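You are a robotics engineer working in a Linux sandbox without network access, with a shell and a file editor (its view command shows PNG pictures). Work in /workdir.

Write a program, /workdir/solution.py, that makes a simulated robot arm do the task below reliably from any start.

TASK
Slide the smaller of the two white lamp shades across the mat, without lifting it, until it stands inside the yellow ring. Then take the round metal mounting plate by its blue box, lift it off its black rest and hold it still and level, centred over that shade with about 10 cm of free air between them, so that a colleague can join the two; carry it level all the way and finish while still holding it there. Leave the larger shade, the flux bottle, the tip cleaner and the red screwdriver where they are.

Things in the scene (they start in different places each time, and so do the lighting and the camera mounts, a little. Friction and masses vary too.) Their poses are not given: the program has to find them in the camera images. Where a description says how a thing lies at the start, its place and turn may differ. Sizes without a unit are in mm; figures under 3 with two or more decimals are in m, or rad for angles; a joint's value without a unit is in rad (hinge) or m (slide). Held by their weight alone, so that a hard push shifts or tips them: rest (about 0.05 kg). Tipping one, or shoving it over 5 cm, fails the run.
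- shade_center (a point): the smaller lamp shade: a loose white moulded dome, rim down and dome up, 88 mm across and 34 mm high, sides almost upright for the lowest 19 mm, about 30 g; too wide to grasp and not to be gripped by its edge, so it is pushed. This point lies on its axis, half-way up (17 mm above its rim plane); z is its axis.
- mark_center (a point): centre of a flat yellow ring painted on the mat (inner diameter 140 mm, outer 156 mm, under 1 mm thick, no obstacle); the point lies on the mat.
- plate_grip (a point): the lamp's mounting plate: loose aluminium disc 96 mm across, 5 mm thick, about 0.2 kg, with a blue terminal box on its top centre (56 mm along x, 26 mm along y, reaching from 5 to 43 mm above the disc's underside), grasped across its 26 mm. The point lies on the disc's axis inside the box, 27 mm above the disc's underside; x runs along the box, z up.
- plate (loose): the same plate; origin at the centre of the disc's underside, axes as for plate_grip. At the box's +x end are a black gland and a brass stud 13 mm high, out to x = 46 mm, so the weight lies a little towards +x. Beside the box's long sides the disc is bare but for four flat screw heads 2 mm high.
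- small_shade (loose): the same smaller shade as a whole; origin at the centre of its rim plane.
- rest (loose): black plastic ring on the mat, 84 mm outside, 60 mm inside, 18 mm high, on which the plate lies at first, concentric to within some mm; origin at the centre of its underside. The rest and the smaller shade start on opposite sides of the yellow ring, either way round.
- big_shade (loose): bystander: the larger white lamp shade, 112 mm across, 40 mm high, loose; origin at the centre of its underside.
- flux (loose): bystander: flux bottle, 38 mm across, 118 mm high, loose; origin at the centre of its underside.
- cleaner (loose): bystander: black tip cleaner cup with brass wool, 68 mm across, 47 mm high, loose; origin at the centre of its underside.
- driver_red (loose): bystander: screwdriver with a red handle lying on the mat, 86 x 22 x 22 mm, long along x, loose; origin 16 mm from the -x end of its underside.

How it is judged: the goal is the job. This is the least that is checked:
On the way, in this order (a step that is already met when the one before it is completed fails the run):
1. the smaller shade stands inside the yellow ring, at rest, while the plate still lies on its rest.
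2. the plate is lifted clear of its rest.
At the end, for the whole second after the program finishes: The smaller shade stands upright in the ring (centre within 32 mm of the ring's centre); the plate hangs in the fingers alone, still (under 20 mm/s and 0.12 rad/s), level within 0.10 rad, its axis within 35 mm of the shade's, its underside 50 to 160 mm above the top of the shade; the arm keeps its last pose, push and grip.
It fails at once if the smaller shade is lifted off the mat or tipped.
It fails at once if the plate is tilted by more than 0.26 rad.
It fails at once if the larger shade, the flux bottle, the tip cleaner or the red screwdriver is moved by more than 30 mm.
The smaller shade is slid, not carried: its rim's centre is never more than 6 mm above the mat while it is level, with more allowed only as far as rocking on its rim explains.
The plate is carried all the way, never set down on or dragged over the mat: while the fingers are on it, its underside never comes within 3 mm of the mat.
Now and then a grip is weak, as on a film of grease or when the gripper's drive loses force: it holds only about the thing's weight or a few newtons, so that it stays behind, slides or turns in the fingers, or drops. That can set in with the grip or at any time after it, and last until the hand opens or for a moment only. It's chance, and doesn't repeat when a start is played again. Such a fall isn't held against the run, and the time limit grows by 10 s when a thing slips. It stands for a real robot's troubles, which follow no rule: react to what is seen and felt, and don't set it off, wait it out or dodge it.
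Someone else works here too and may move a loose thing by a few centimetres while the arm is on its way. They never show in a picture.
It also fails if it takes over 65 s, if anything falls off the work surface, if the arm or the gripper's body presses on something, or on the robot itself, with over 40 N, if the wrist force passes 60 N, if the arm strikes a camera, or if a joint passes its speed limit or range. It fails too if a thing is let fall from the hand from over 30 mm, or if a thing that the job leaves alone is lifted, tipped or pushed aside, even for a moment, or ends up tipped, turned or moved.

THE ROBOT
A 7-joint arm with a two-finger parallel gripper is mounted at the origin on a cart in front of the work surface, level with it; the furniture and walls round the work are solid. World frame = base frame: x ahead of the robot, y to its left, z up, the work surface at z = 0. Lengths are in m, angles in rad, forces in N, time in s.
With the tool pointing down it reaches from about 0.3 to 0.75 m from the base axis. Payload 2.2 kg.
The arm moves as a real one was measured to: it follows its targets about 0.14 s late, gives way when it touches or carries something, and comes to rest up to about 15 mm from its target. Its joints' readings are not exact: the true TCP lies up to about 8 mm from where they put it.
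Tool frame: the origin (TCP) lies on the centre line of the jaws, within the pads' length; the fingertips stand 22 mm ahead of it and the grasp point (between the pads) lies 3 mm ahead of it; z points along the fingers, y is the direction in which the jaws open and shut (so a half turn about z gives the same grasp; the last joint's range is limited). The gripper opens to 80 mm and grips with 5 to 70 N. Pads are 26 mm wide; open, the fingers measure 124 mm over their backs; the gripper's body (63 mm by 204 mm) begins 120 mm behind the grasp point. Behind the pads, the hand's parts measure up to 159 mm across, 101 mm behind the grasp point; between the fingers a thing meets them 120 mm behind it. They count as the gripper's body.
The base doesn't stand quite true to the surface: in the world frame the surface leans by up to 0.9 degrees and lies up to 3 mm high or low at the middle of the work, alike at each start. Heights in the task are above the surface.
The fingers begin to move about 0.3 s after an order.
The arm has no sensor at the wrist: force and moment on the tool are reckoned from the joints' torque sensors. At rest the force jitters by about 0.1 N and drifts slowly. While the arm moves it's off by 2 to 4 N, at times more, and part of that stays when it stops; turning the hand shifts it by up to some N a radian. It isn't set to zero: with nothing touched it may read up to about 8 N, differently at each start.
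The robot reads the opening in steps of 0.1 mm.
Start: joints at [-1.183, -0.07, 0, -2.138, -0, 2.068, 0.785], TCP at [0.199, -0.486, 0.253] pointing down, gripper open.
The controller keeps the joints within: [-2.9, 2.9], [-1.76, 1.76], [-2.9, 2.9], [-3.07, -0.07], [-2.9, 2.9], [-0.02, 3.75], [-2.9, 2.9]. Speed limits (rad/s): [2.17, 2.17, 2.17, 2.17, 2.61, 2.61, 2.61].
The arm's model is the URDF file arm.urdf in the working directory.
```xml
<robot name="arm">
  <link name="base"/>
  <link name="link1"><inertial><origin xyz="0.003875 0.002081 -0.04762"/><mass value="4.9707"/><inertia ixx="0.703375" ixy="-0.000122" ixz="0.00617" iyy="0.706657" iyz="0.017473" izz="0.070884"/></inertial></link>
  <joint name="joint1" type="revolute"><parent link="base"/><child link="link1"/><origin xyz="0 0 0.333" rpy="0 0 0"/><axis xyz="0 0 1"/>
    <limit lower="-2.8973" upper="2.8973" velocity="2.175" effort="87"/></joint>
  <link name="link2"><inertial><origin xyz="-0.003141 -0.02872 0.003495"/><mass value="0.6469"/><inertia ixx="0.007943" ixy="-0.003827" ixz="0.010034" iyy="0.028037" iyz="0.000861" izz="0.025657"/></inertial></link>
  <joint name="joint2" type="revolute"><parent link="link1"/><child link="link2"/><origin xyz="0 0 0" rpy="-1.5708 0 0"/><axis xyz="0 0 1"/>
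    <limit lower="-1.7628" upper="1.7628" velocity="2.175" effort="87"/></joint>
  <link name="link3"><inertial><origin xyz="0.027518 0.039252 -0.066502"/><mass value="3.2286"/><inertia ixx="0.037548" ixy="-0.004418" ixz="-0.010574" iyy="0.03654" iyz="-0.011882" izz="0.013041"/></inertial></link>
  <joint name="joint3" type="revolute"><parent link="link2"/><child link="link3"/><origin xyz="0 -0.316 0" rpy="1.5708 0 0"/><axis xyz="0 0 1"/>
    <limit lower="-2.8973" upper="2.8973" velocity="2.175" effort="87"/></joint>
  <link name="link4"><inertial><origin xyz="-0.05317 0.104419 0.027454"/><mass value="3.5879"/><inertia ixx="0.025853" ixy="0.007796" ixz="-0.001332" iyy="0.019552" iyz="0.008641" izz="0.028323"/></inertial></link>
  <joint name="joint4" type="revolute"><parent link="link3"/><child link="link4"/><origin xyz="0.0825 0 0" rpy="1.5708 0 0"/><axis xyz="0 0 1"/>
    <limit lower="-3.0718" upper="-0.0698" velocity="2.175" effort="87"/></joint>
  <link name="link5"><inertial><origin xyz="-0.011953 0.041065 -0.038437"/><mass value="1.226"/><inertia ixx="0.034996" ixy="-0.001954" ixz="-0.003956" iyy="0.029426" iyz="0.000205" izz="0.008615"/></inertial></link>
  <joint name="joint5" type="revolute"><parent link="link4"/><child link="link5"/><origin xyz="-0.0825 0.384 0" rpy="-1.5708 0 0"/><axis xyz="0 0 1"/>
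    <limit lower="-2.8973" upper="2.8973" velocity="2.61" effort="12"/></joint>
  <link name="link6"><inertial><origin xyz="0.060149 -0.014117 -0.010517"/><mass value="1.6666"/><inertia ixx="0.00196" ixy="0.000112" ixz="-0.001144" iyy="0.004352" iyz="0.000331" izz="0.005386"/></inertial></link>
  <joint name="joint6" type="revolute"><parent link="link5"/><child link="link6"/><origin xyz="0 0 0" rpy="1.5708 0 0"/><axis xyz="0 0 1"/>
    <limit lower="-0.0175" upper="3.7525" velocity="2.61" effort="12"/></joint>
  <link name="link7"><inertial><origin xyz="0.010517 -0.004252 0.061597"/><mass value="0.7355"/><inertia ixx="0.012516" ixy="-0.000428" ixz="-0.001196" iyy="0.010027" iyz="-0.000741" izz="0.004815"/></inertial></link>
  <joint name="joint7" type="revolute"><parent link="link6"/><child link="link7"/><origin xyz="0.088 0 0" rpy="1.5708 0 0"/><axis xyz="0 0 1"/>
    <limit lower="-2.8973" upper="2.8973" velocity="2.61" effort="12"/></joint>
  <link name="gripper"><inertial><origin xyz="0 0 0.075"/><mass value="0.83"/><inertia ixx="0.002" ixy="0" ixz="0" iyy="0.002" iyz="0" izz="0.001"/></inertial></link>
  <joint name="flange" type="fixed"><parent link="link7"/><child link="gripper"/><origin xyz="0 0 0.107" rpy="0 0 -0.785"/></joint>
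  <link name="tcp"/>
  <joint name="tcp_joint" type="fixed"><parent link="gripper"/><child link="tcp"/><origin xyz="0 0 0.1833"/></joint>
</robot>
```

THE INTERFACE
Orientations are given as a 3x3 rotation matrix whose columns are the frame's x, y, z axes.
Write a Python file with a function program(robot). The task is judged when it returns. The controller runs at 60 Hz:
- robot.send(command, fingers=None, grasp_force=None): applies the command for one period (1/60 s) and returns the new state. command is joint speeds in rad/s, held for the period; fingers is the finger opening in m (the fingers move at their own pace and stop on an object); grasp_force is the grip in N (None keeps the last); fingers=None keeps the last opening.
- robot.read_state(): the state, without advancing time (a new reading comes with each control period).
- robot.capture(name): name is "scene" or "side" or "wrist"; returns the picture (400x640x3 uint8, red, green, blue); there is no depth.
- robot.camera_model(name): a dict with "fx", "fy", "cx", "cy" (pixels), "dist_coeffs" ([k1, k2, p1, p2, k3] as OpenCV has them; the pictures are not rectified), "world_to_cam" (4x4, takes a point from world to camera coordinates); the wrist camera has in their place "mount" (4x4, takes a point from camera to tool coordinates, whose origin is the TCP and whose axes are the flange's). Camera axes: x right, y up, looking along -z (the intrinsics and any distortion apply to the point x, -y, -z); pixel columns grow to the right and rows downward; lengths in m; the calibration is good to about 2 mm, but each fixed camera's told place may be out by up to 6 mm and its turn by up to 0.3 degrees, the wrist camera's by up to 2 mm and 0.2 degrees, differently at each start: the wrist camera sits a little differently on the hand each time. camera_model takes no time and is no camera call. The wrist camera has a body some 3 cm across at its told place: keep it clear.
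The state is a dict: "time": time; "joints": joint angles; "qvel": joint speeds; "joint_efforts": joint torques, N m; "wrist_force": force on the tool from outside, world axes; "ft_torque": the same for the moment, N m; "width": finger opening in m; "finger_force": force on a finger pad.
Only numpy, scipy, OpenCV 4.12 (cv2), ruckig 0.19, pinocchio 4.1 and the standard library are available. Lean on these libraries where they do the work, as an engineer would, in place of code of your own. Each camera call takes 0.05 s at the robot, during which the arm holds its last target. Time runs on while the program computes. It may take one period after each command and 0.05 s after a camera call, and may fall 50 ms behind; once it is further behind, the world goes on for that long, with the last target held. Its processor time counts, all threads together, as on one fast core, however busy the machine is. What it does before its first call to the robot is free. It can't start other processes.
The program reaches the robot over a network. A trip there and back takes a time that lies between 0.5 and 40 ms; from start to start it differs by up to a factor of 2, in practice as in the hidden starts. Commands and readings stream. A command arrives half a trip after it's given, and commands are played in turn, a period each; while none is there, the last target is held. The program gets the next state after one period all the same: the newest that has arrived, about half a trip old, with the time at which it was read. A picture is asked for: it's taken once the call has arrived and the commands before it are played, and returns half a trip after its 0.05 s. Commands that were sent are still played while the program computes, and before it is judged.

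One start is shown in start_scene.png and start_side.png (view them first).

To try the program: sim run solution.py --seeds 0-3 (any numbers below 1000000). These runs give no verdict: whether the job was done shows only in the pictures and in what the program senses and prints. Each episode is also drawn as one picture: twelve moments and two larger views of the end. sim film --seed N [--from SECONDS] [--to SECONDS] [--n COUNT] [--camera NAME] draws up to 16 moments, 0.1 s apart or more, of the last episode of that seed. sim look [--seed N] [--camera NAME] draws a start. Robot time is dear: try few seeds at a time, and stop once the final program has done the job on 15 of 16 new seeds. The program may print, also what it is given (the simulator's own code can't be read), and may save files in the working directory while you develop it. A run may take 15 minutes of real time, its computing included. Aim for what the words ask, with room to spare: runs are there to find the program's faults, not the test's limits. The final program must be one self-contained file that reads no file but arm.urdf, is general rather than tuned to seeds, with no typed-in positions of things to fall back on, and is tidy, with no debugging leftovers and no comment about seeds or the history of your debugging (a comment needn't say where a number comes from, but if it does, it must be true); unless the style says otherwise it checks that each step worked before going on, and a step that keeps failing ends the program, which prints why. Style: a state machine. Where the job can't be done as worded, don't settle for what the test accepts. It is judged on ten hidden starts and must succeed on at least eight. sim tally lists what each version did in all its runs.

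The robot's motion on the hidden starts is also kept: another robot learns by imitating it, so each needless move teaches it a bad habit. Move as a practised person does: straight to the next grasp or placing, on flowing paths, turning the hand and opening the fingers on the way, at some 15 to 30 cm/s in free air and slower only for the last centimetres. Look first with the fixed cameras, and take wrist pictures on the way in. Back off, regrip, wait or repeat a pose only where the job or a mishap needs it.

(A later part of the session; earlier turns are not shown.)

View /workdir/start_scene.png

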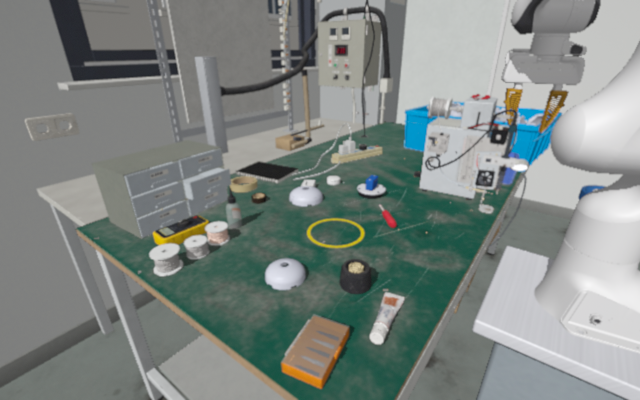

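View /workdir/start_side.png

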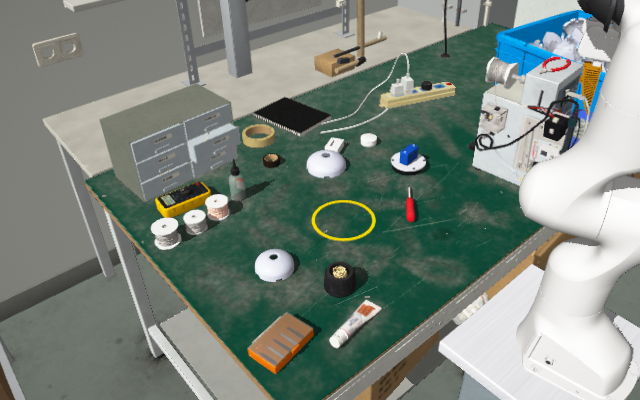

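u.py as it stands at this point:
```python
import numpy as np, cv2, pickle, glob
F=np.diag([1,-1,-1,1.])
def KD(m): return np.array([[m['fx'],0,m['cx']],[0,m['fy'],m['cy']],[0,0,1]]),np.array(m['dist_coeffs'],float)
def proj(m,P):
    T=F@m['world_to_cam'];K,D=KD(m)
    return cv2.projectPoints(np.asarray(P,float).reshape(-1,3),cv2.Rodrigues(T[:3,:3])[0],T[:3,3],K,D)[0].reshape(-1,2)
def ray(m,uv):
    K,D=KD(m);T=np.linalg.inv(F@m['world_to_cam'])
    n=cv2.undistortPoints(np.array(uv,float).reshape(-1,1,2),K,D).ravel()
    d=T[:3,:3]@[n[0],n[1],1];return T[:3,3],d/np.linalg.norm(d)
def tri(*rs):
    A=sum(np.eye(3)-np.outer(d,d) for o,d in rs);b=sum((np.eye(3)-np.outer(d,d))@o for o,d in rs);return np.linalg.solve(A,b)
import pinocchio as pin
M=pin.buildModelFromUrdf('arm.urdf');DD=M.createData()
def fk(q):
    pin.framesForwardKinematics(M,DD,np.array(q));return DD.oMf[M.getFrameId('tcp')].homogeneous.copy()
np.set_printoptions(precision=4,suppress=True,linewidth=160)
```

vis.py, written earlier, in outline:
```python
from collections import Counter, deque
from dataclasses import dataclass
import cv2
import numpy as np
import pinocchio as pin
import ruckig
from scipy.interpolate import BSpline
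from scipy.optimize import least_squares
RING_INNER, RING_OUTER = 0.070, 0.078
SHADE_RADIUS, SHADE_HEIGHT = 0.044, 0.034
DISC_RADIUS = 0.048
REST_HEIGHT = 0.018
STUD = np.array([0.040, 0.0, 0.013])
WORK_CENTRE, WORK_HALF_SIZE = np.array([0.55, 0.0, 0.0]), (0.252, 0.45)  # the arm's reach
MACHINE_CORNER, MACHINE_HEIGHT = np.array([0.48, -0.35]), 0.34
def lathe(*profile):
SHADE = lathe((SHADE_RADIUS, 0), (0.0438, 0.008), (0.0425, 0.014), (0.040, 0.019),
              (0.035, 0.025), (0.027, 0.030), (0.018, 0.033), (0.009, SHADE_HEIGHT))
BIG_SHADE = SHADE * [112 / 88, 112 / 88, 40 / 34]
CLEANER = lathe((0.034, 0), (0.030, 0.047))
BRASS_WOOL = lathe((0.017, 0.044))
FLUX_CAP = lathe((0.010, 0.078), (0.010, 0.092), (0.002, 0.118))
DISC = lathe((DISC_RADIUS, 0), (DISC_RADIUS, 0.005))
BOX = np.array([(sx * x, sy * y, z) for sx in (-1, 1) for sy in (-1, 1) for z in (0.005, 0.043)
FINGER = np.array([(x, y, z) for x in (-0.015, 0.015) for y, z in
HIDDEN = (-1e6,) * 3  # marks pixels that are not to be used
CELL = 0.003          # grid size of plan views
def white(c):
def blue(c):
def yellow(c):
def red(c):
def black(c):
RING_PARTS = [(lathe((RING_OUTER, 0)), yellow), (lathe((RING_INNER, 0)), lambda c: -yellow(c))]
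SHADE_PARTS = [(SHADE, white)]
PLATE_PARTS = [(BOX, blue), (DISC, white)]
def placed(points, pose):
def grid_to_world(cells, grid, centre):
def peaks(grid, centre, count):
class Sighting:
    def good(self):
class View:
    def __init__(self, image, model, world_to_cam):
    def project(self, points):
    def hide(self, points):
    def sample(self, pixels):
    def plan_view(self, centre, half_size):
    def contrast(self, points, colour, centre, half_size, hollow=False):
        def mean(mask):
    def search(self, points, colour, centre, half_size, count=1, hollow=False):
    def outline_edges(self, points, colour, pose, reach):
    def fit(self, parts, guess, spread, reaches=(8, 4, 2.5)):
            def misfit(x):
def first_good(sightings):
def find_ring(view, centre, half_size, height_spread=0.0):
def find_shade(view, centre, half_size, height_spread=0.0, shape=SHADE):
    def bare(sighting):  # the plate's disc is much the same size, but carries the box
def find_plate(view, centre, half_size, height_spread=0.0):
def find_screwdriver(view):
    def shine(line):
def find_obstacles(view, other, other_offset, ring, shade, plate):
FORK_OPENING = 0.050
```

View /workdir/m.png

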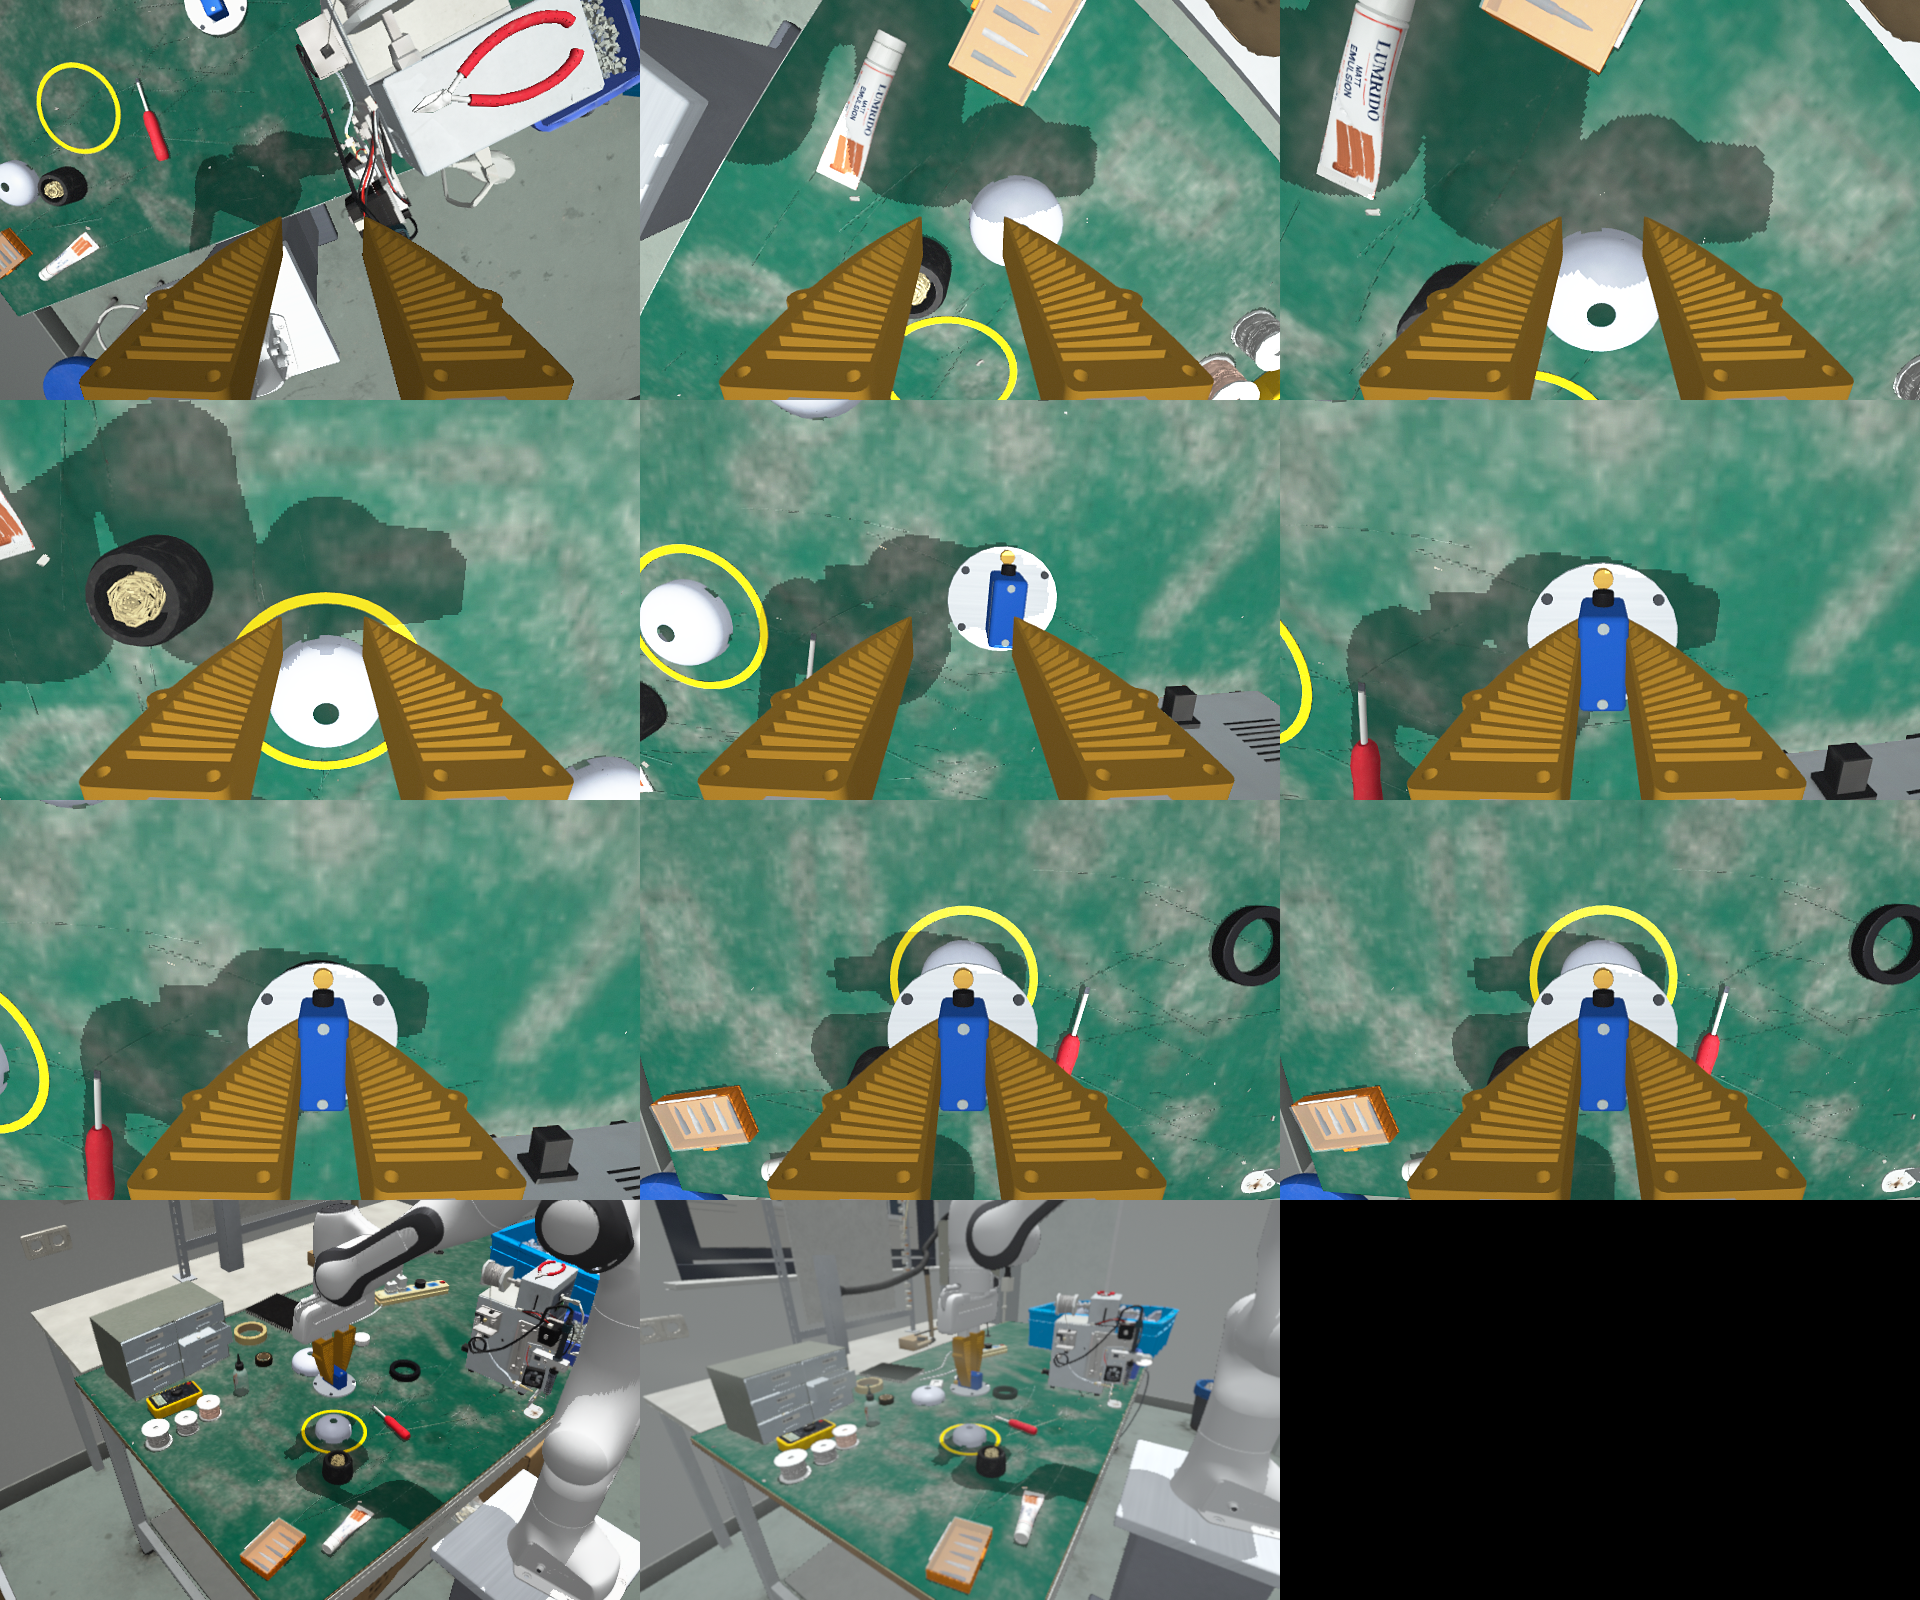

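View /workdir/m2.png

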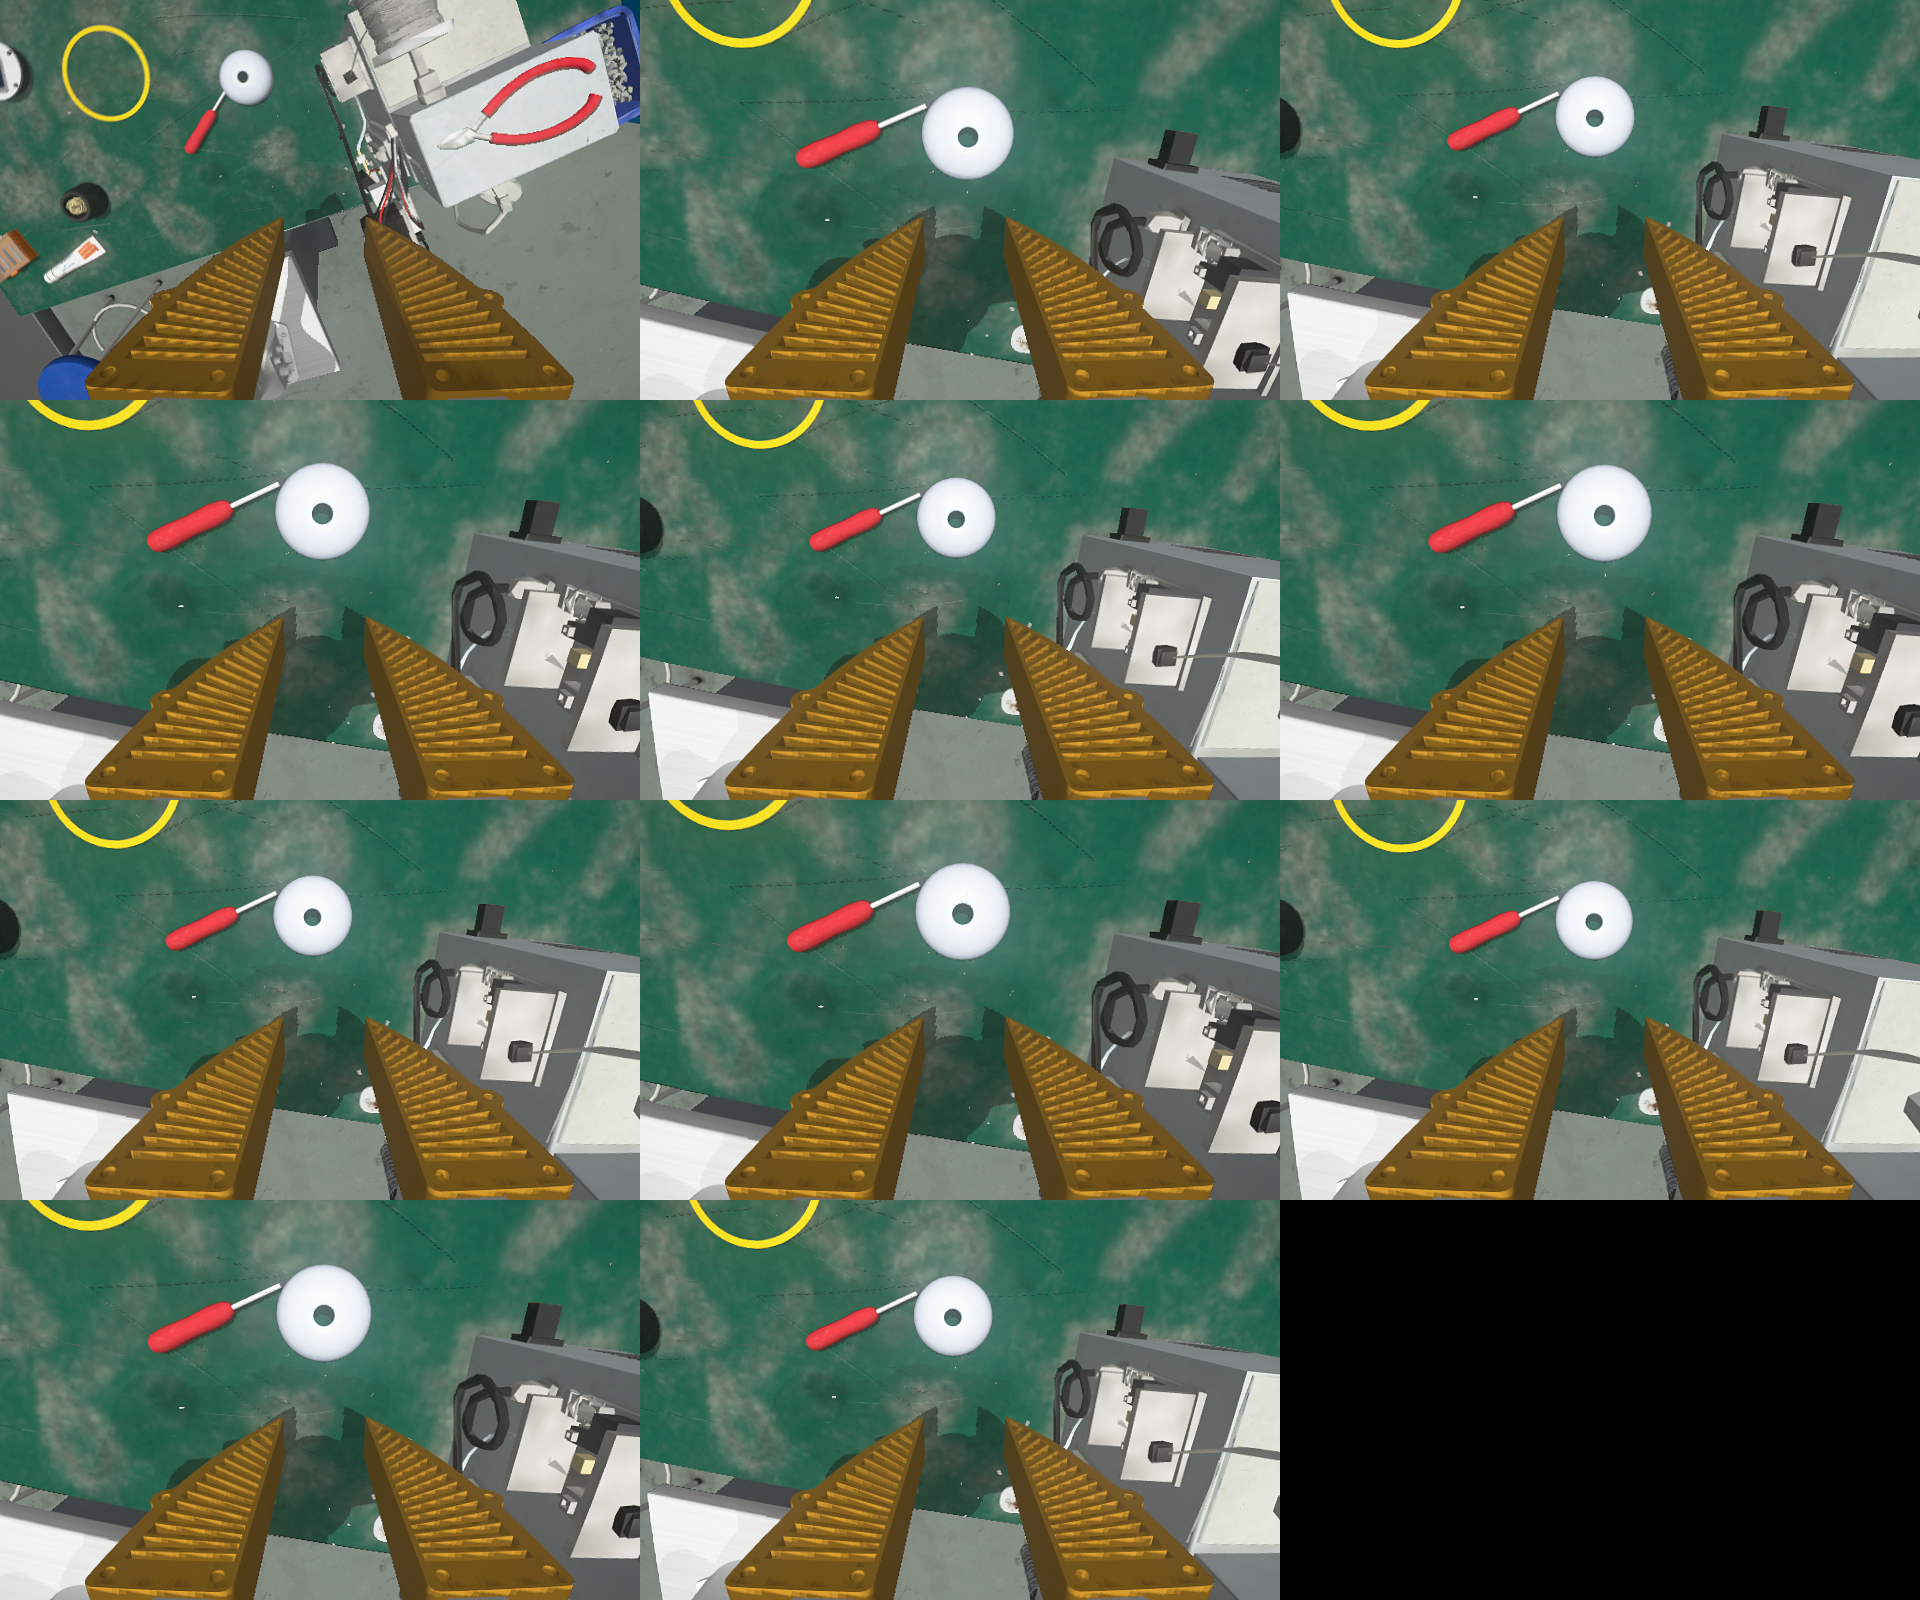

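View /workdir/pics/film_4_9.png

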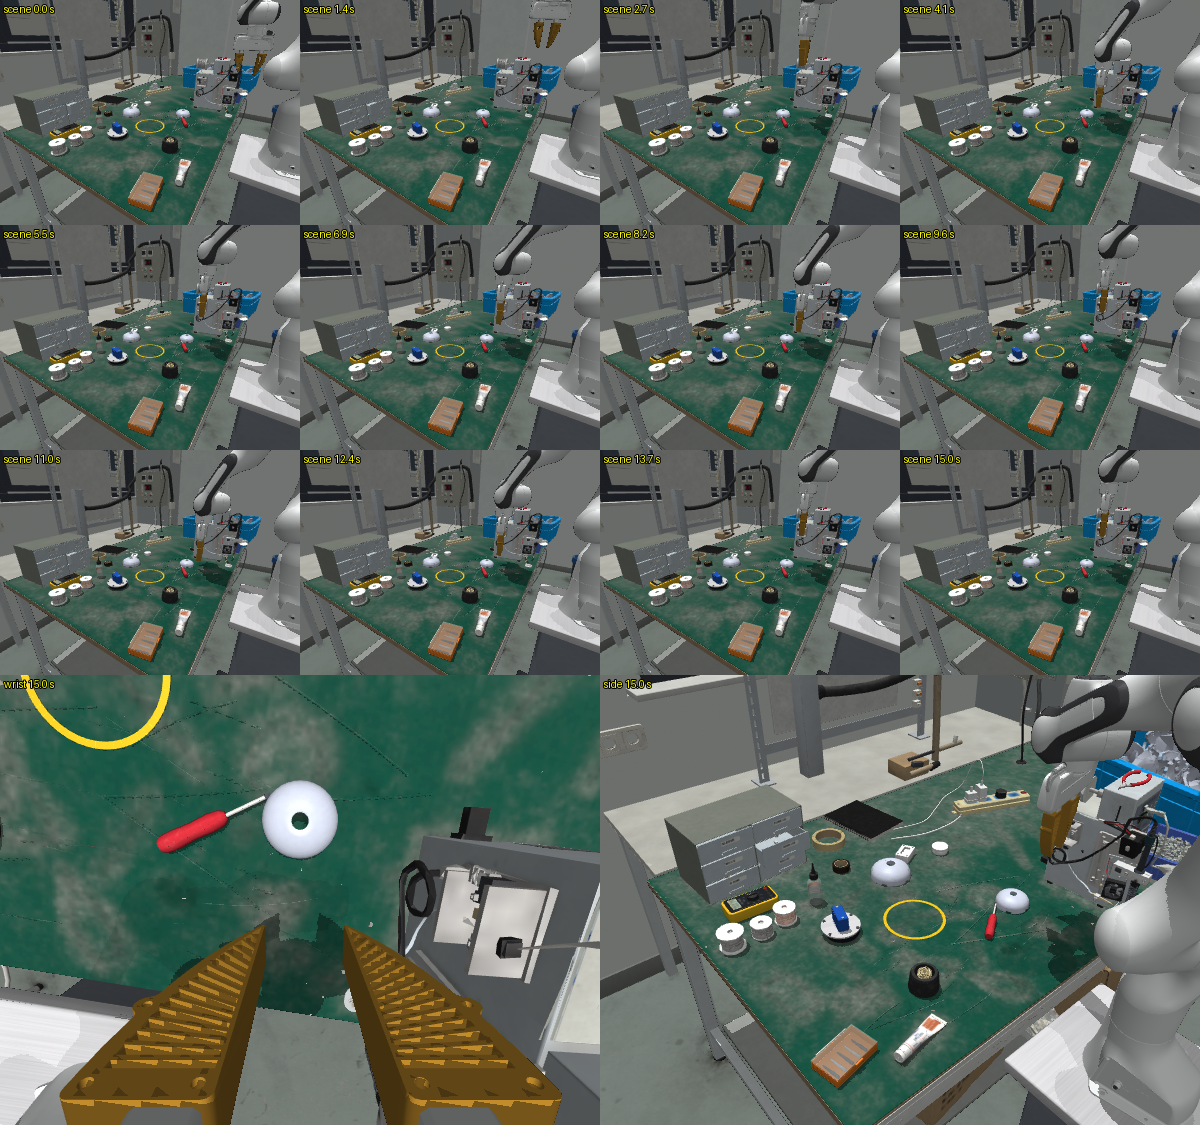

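```bash
cd /workdir; cat > t3.py <<'E'
from u import *;from vis import *
d=pickle.load(open('d/r420105.pkl','rb'));e=pickle.load(open('d/r424251.pkl','rb'));sv=pickle.load(open('d/survey.pkl','rb'))
def r(d,i,u,v):
    m=dict(d['m']['wrist']);m['world_to_cam']=np.linalg.inv(fk(d['pics'][i][2]['joints'])@m['mount']);return ray(m,(u%640,v%400))
def z(r,h):return r[0]+r[1]*(h-r[0][2])/r[1][2]
print('corner',z(r(d,6,1081,535),.008),z(r(d,5,473,534),.008))
print('feeder top',tri(r(d,6,1137,593),r(d,5,583,610),r(d,2,319,55)),tri(r(d,6,1124,685),r(d,2,338,101)))
print('loop',tri(r(d,6,1075,565),r(d,5,478,573)),'top corner',z(r(d,6,1254,578),.232))
print('plug',tri(r(d,6,1147,510),r(d,5,559,502),r(e,6,1172,686)))
m=sv['m']['wrist']
for i in(19,22):
    v=View(sv['pics'][i][1],m,np.linalg.inv(fk(sv['pics'][i][2]['joints'])@m['mount']));p=find_plate(v,np.array([.6,-.19,.018]),.05,.01);R=pin.rpy.rpyToMatrix(0,0,p[3])
    x0,y0,ox=((280,110,0),(260,162,500))[i==22]
    for u_,v_,h in ([(334,726,.044),(200,860,.044),(227,592,.007),(409,770,.007),(88,738,.007),(270,905,.007),(363,647,.013)],[(862,825,.044),(647,862,.044),(834,609,.007),(607,651,.007)])[i==22]:
        print((z(r(sv,i,x0+(u_-ox)*.28-.5,y0+(v_-500)*.28-.5),p[2]+h)-p[:3])@R)
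E
python3 t3.py; cat > idn.py <<'E'
from u import *
from scipy.optimize import least_squares
from scipy.signal import savgol_filter
FID=M.getFrameId('tcp')
def load(f):
    d=pickle.load(open(f,'rb'))['log']
    if 'survey' in f: S=[l[2] for l in d];Q=np.array([l[1] for l in d])
    else:
        S=[l[1] for l in d];w=S[0]['joints'].copy();Q=[]
        for p,s,tr in d:
            T=fk(w);J=pin.computeFrameJacobian(M,DD,w,FID,pin.LOCAL_WORLD_ALIGNED)
            w=w+np.linalg.solve(np.vstack([J,np.eye(7)[2]]),np.r_[p[:3]-T[:3,3],pin.log3(pin.rpy.rpyToMatrix(np.pi,0,p[3])@T[:3,:3].T),0]);Q.append(w+tr)
        Q=np.array(Q)
    t=np.array([s['time'] for s in S]);return t,Q,*[np.array([s[k] for s in S]) for k in('joints','qvel','joint_efforts')]
for f in('d/survey.pkl','d/r424251.pkl'):
  t,Q,q,v,tau=load(f);n=np.searchsorted(t,11.7) if 'r42' in f else len(t)
  for fr in('gripper','tcp'):
    J=np.array([pin.computeFrameJacobian(M,DD,x,M.getFrameId(fr),pin.LOCAL_WORLD_ALIGNED) for x in q])
    a=savgol_filter(np.gradient(v,t,axis=0),7,2,axis=0);Ma=np.array([pin.rnea(M,DD,x,0*y,z)-pin.rnea(M,DD,x,0*y,0*z).copy() if 0 else pin.crba(M,DD,x)@z for x,y,z in zip(q,v,a)])
    A=np.einsum('nki,nkj->nij',J[:,:3],J[:,:3]);B=np.einsum('nki,nkj->nij',J[:,3:],J[:,3:])
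    def res(x):
        K=np.diag([40,30,50,25,35,25,10.])*x[0]+400*x[1]*A+15*x[2]*B;D=np.diag([4,6,5,5,3,2,1.])*x[3]+37*x[4]*A+2*x[5]*B
        T=Ma+x[6]*a+np.einsum('nij,nj->ni',D,v)+x[8:15]*np.tanh(v/.01)+x[15:22]
        e=np.linalg.solve(K,T[...,None])[...,0]+x[7]*v-(Q-q)
        return (e[:n][np.abs(v[:n,[0,1,3]]).min(1)>.01]).ravel()
    r=least_squares(res,np.r_[np.ones(6),.1,.02,np.ones(7)*.5,np.zeros(7)],loss='soft_l1',f_scale=.003);print(f,fr,r.x.round(2),r.fun.reshape(-1,7).std(0))
E
python3 idn.py
```

```text
corner [ 0.4661 -0.3733  0.008 ] [ 0.4658 -0.3757  0.008 ]
feeder top [ 0.4451 -0.3414  0.1944] [ 0.3921 -0.3425  0.2114]
loop [ 0.4452 -0.3274  0.1272] top corner [ 0.4679 -0.3745  0.232 ]
plug [ 0.5036 -0.41    0.0498]
[0.0226 0.0005 0.044 ]
[-0.0219 -0.0003  0.044 ]
[0.026  0.0347 0.007 ]
[ 0.0265 -0.0334  0.007 ]
[-0.0263  0.034   0.007 ]
[-0.026  -0.0343  0.007 ]
[0.0403 0.0011 0.013 ]
[0.0226 0.0012 0.044 ]
[-0.0218 -0.0007  0.044 ]
[0.0245 0.0361 0.007 ]
[-0.0275  0.0337  0.007 ]
d/survey.pkl gripper [ 0.75  0.68  0.26  0.57  0.45  0.19  0.06  0.07  0.67  1.03 -0.13  0.76 -0.05  0.2   0.18 -0.21 -0.83 -0.01  0.17  0.01 -0.02  0.02] [0.0031 0.0033 0.003  0.0041 0.0016 0.0033 0.0024]
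d/survey.pkl tcp [ 1.27  0.55  0.49  0.73  0.21  0.3   0.1   0.09  0.97  1.26 -0.67  1.08 -0.15  0.31  0.3  -0.3  -0.94  0.01  0.12 -0.01 -0.08  0.03] [0.0034 0.0044 0.003  0.0052 0.0039 0.0033 0.0023]
d/r424251.pkl gripper [ 0.72  0.72  0.5   0.59  0.45  0.35  0.09  0.06  1.12  1.1   0.51  0.59 -0.35  0.18  0.22 -0.28 -0.75 -0.09  0.18  0.07 -0.04  0.02] [0.0036 0.0029 0.0046 0.0026 0.0024 0.0033 0.0046]
d/r424251.pkl tcp [ 1.04  0.83  2.01  0.6   0.22  0.94  0.21  0.1   1.47  1.32  0.72  0.71 -0.75  0.27  0.42 -0.54 -0.85 -0.29  0.19  0.23 -0.04  0.12] [0.0038 0.0033 0.0048 0.0033 0.0045 0.0039 0.0061]
```

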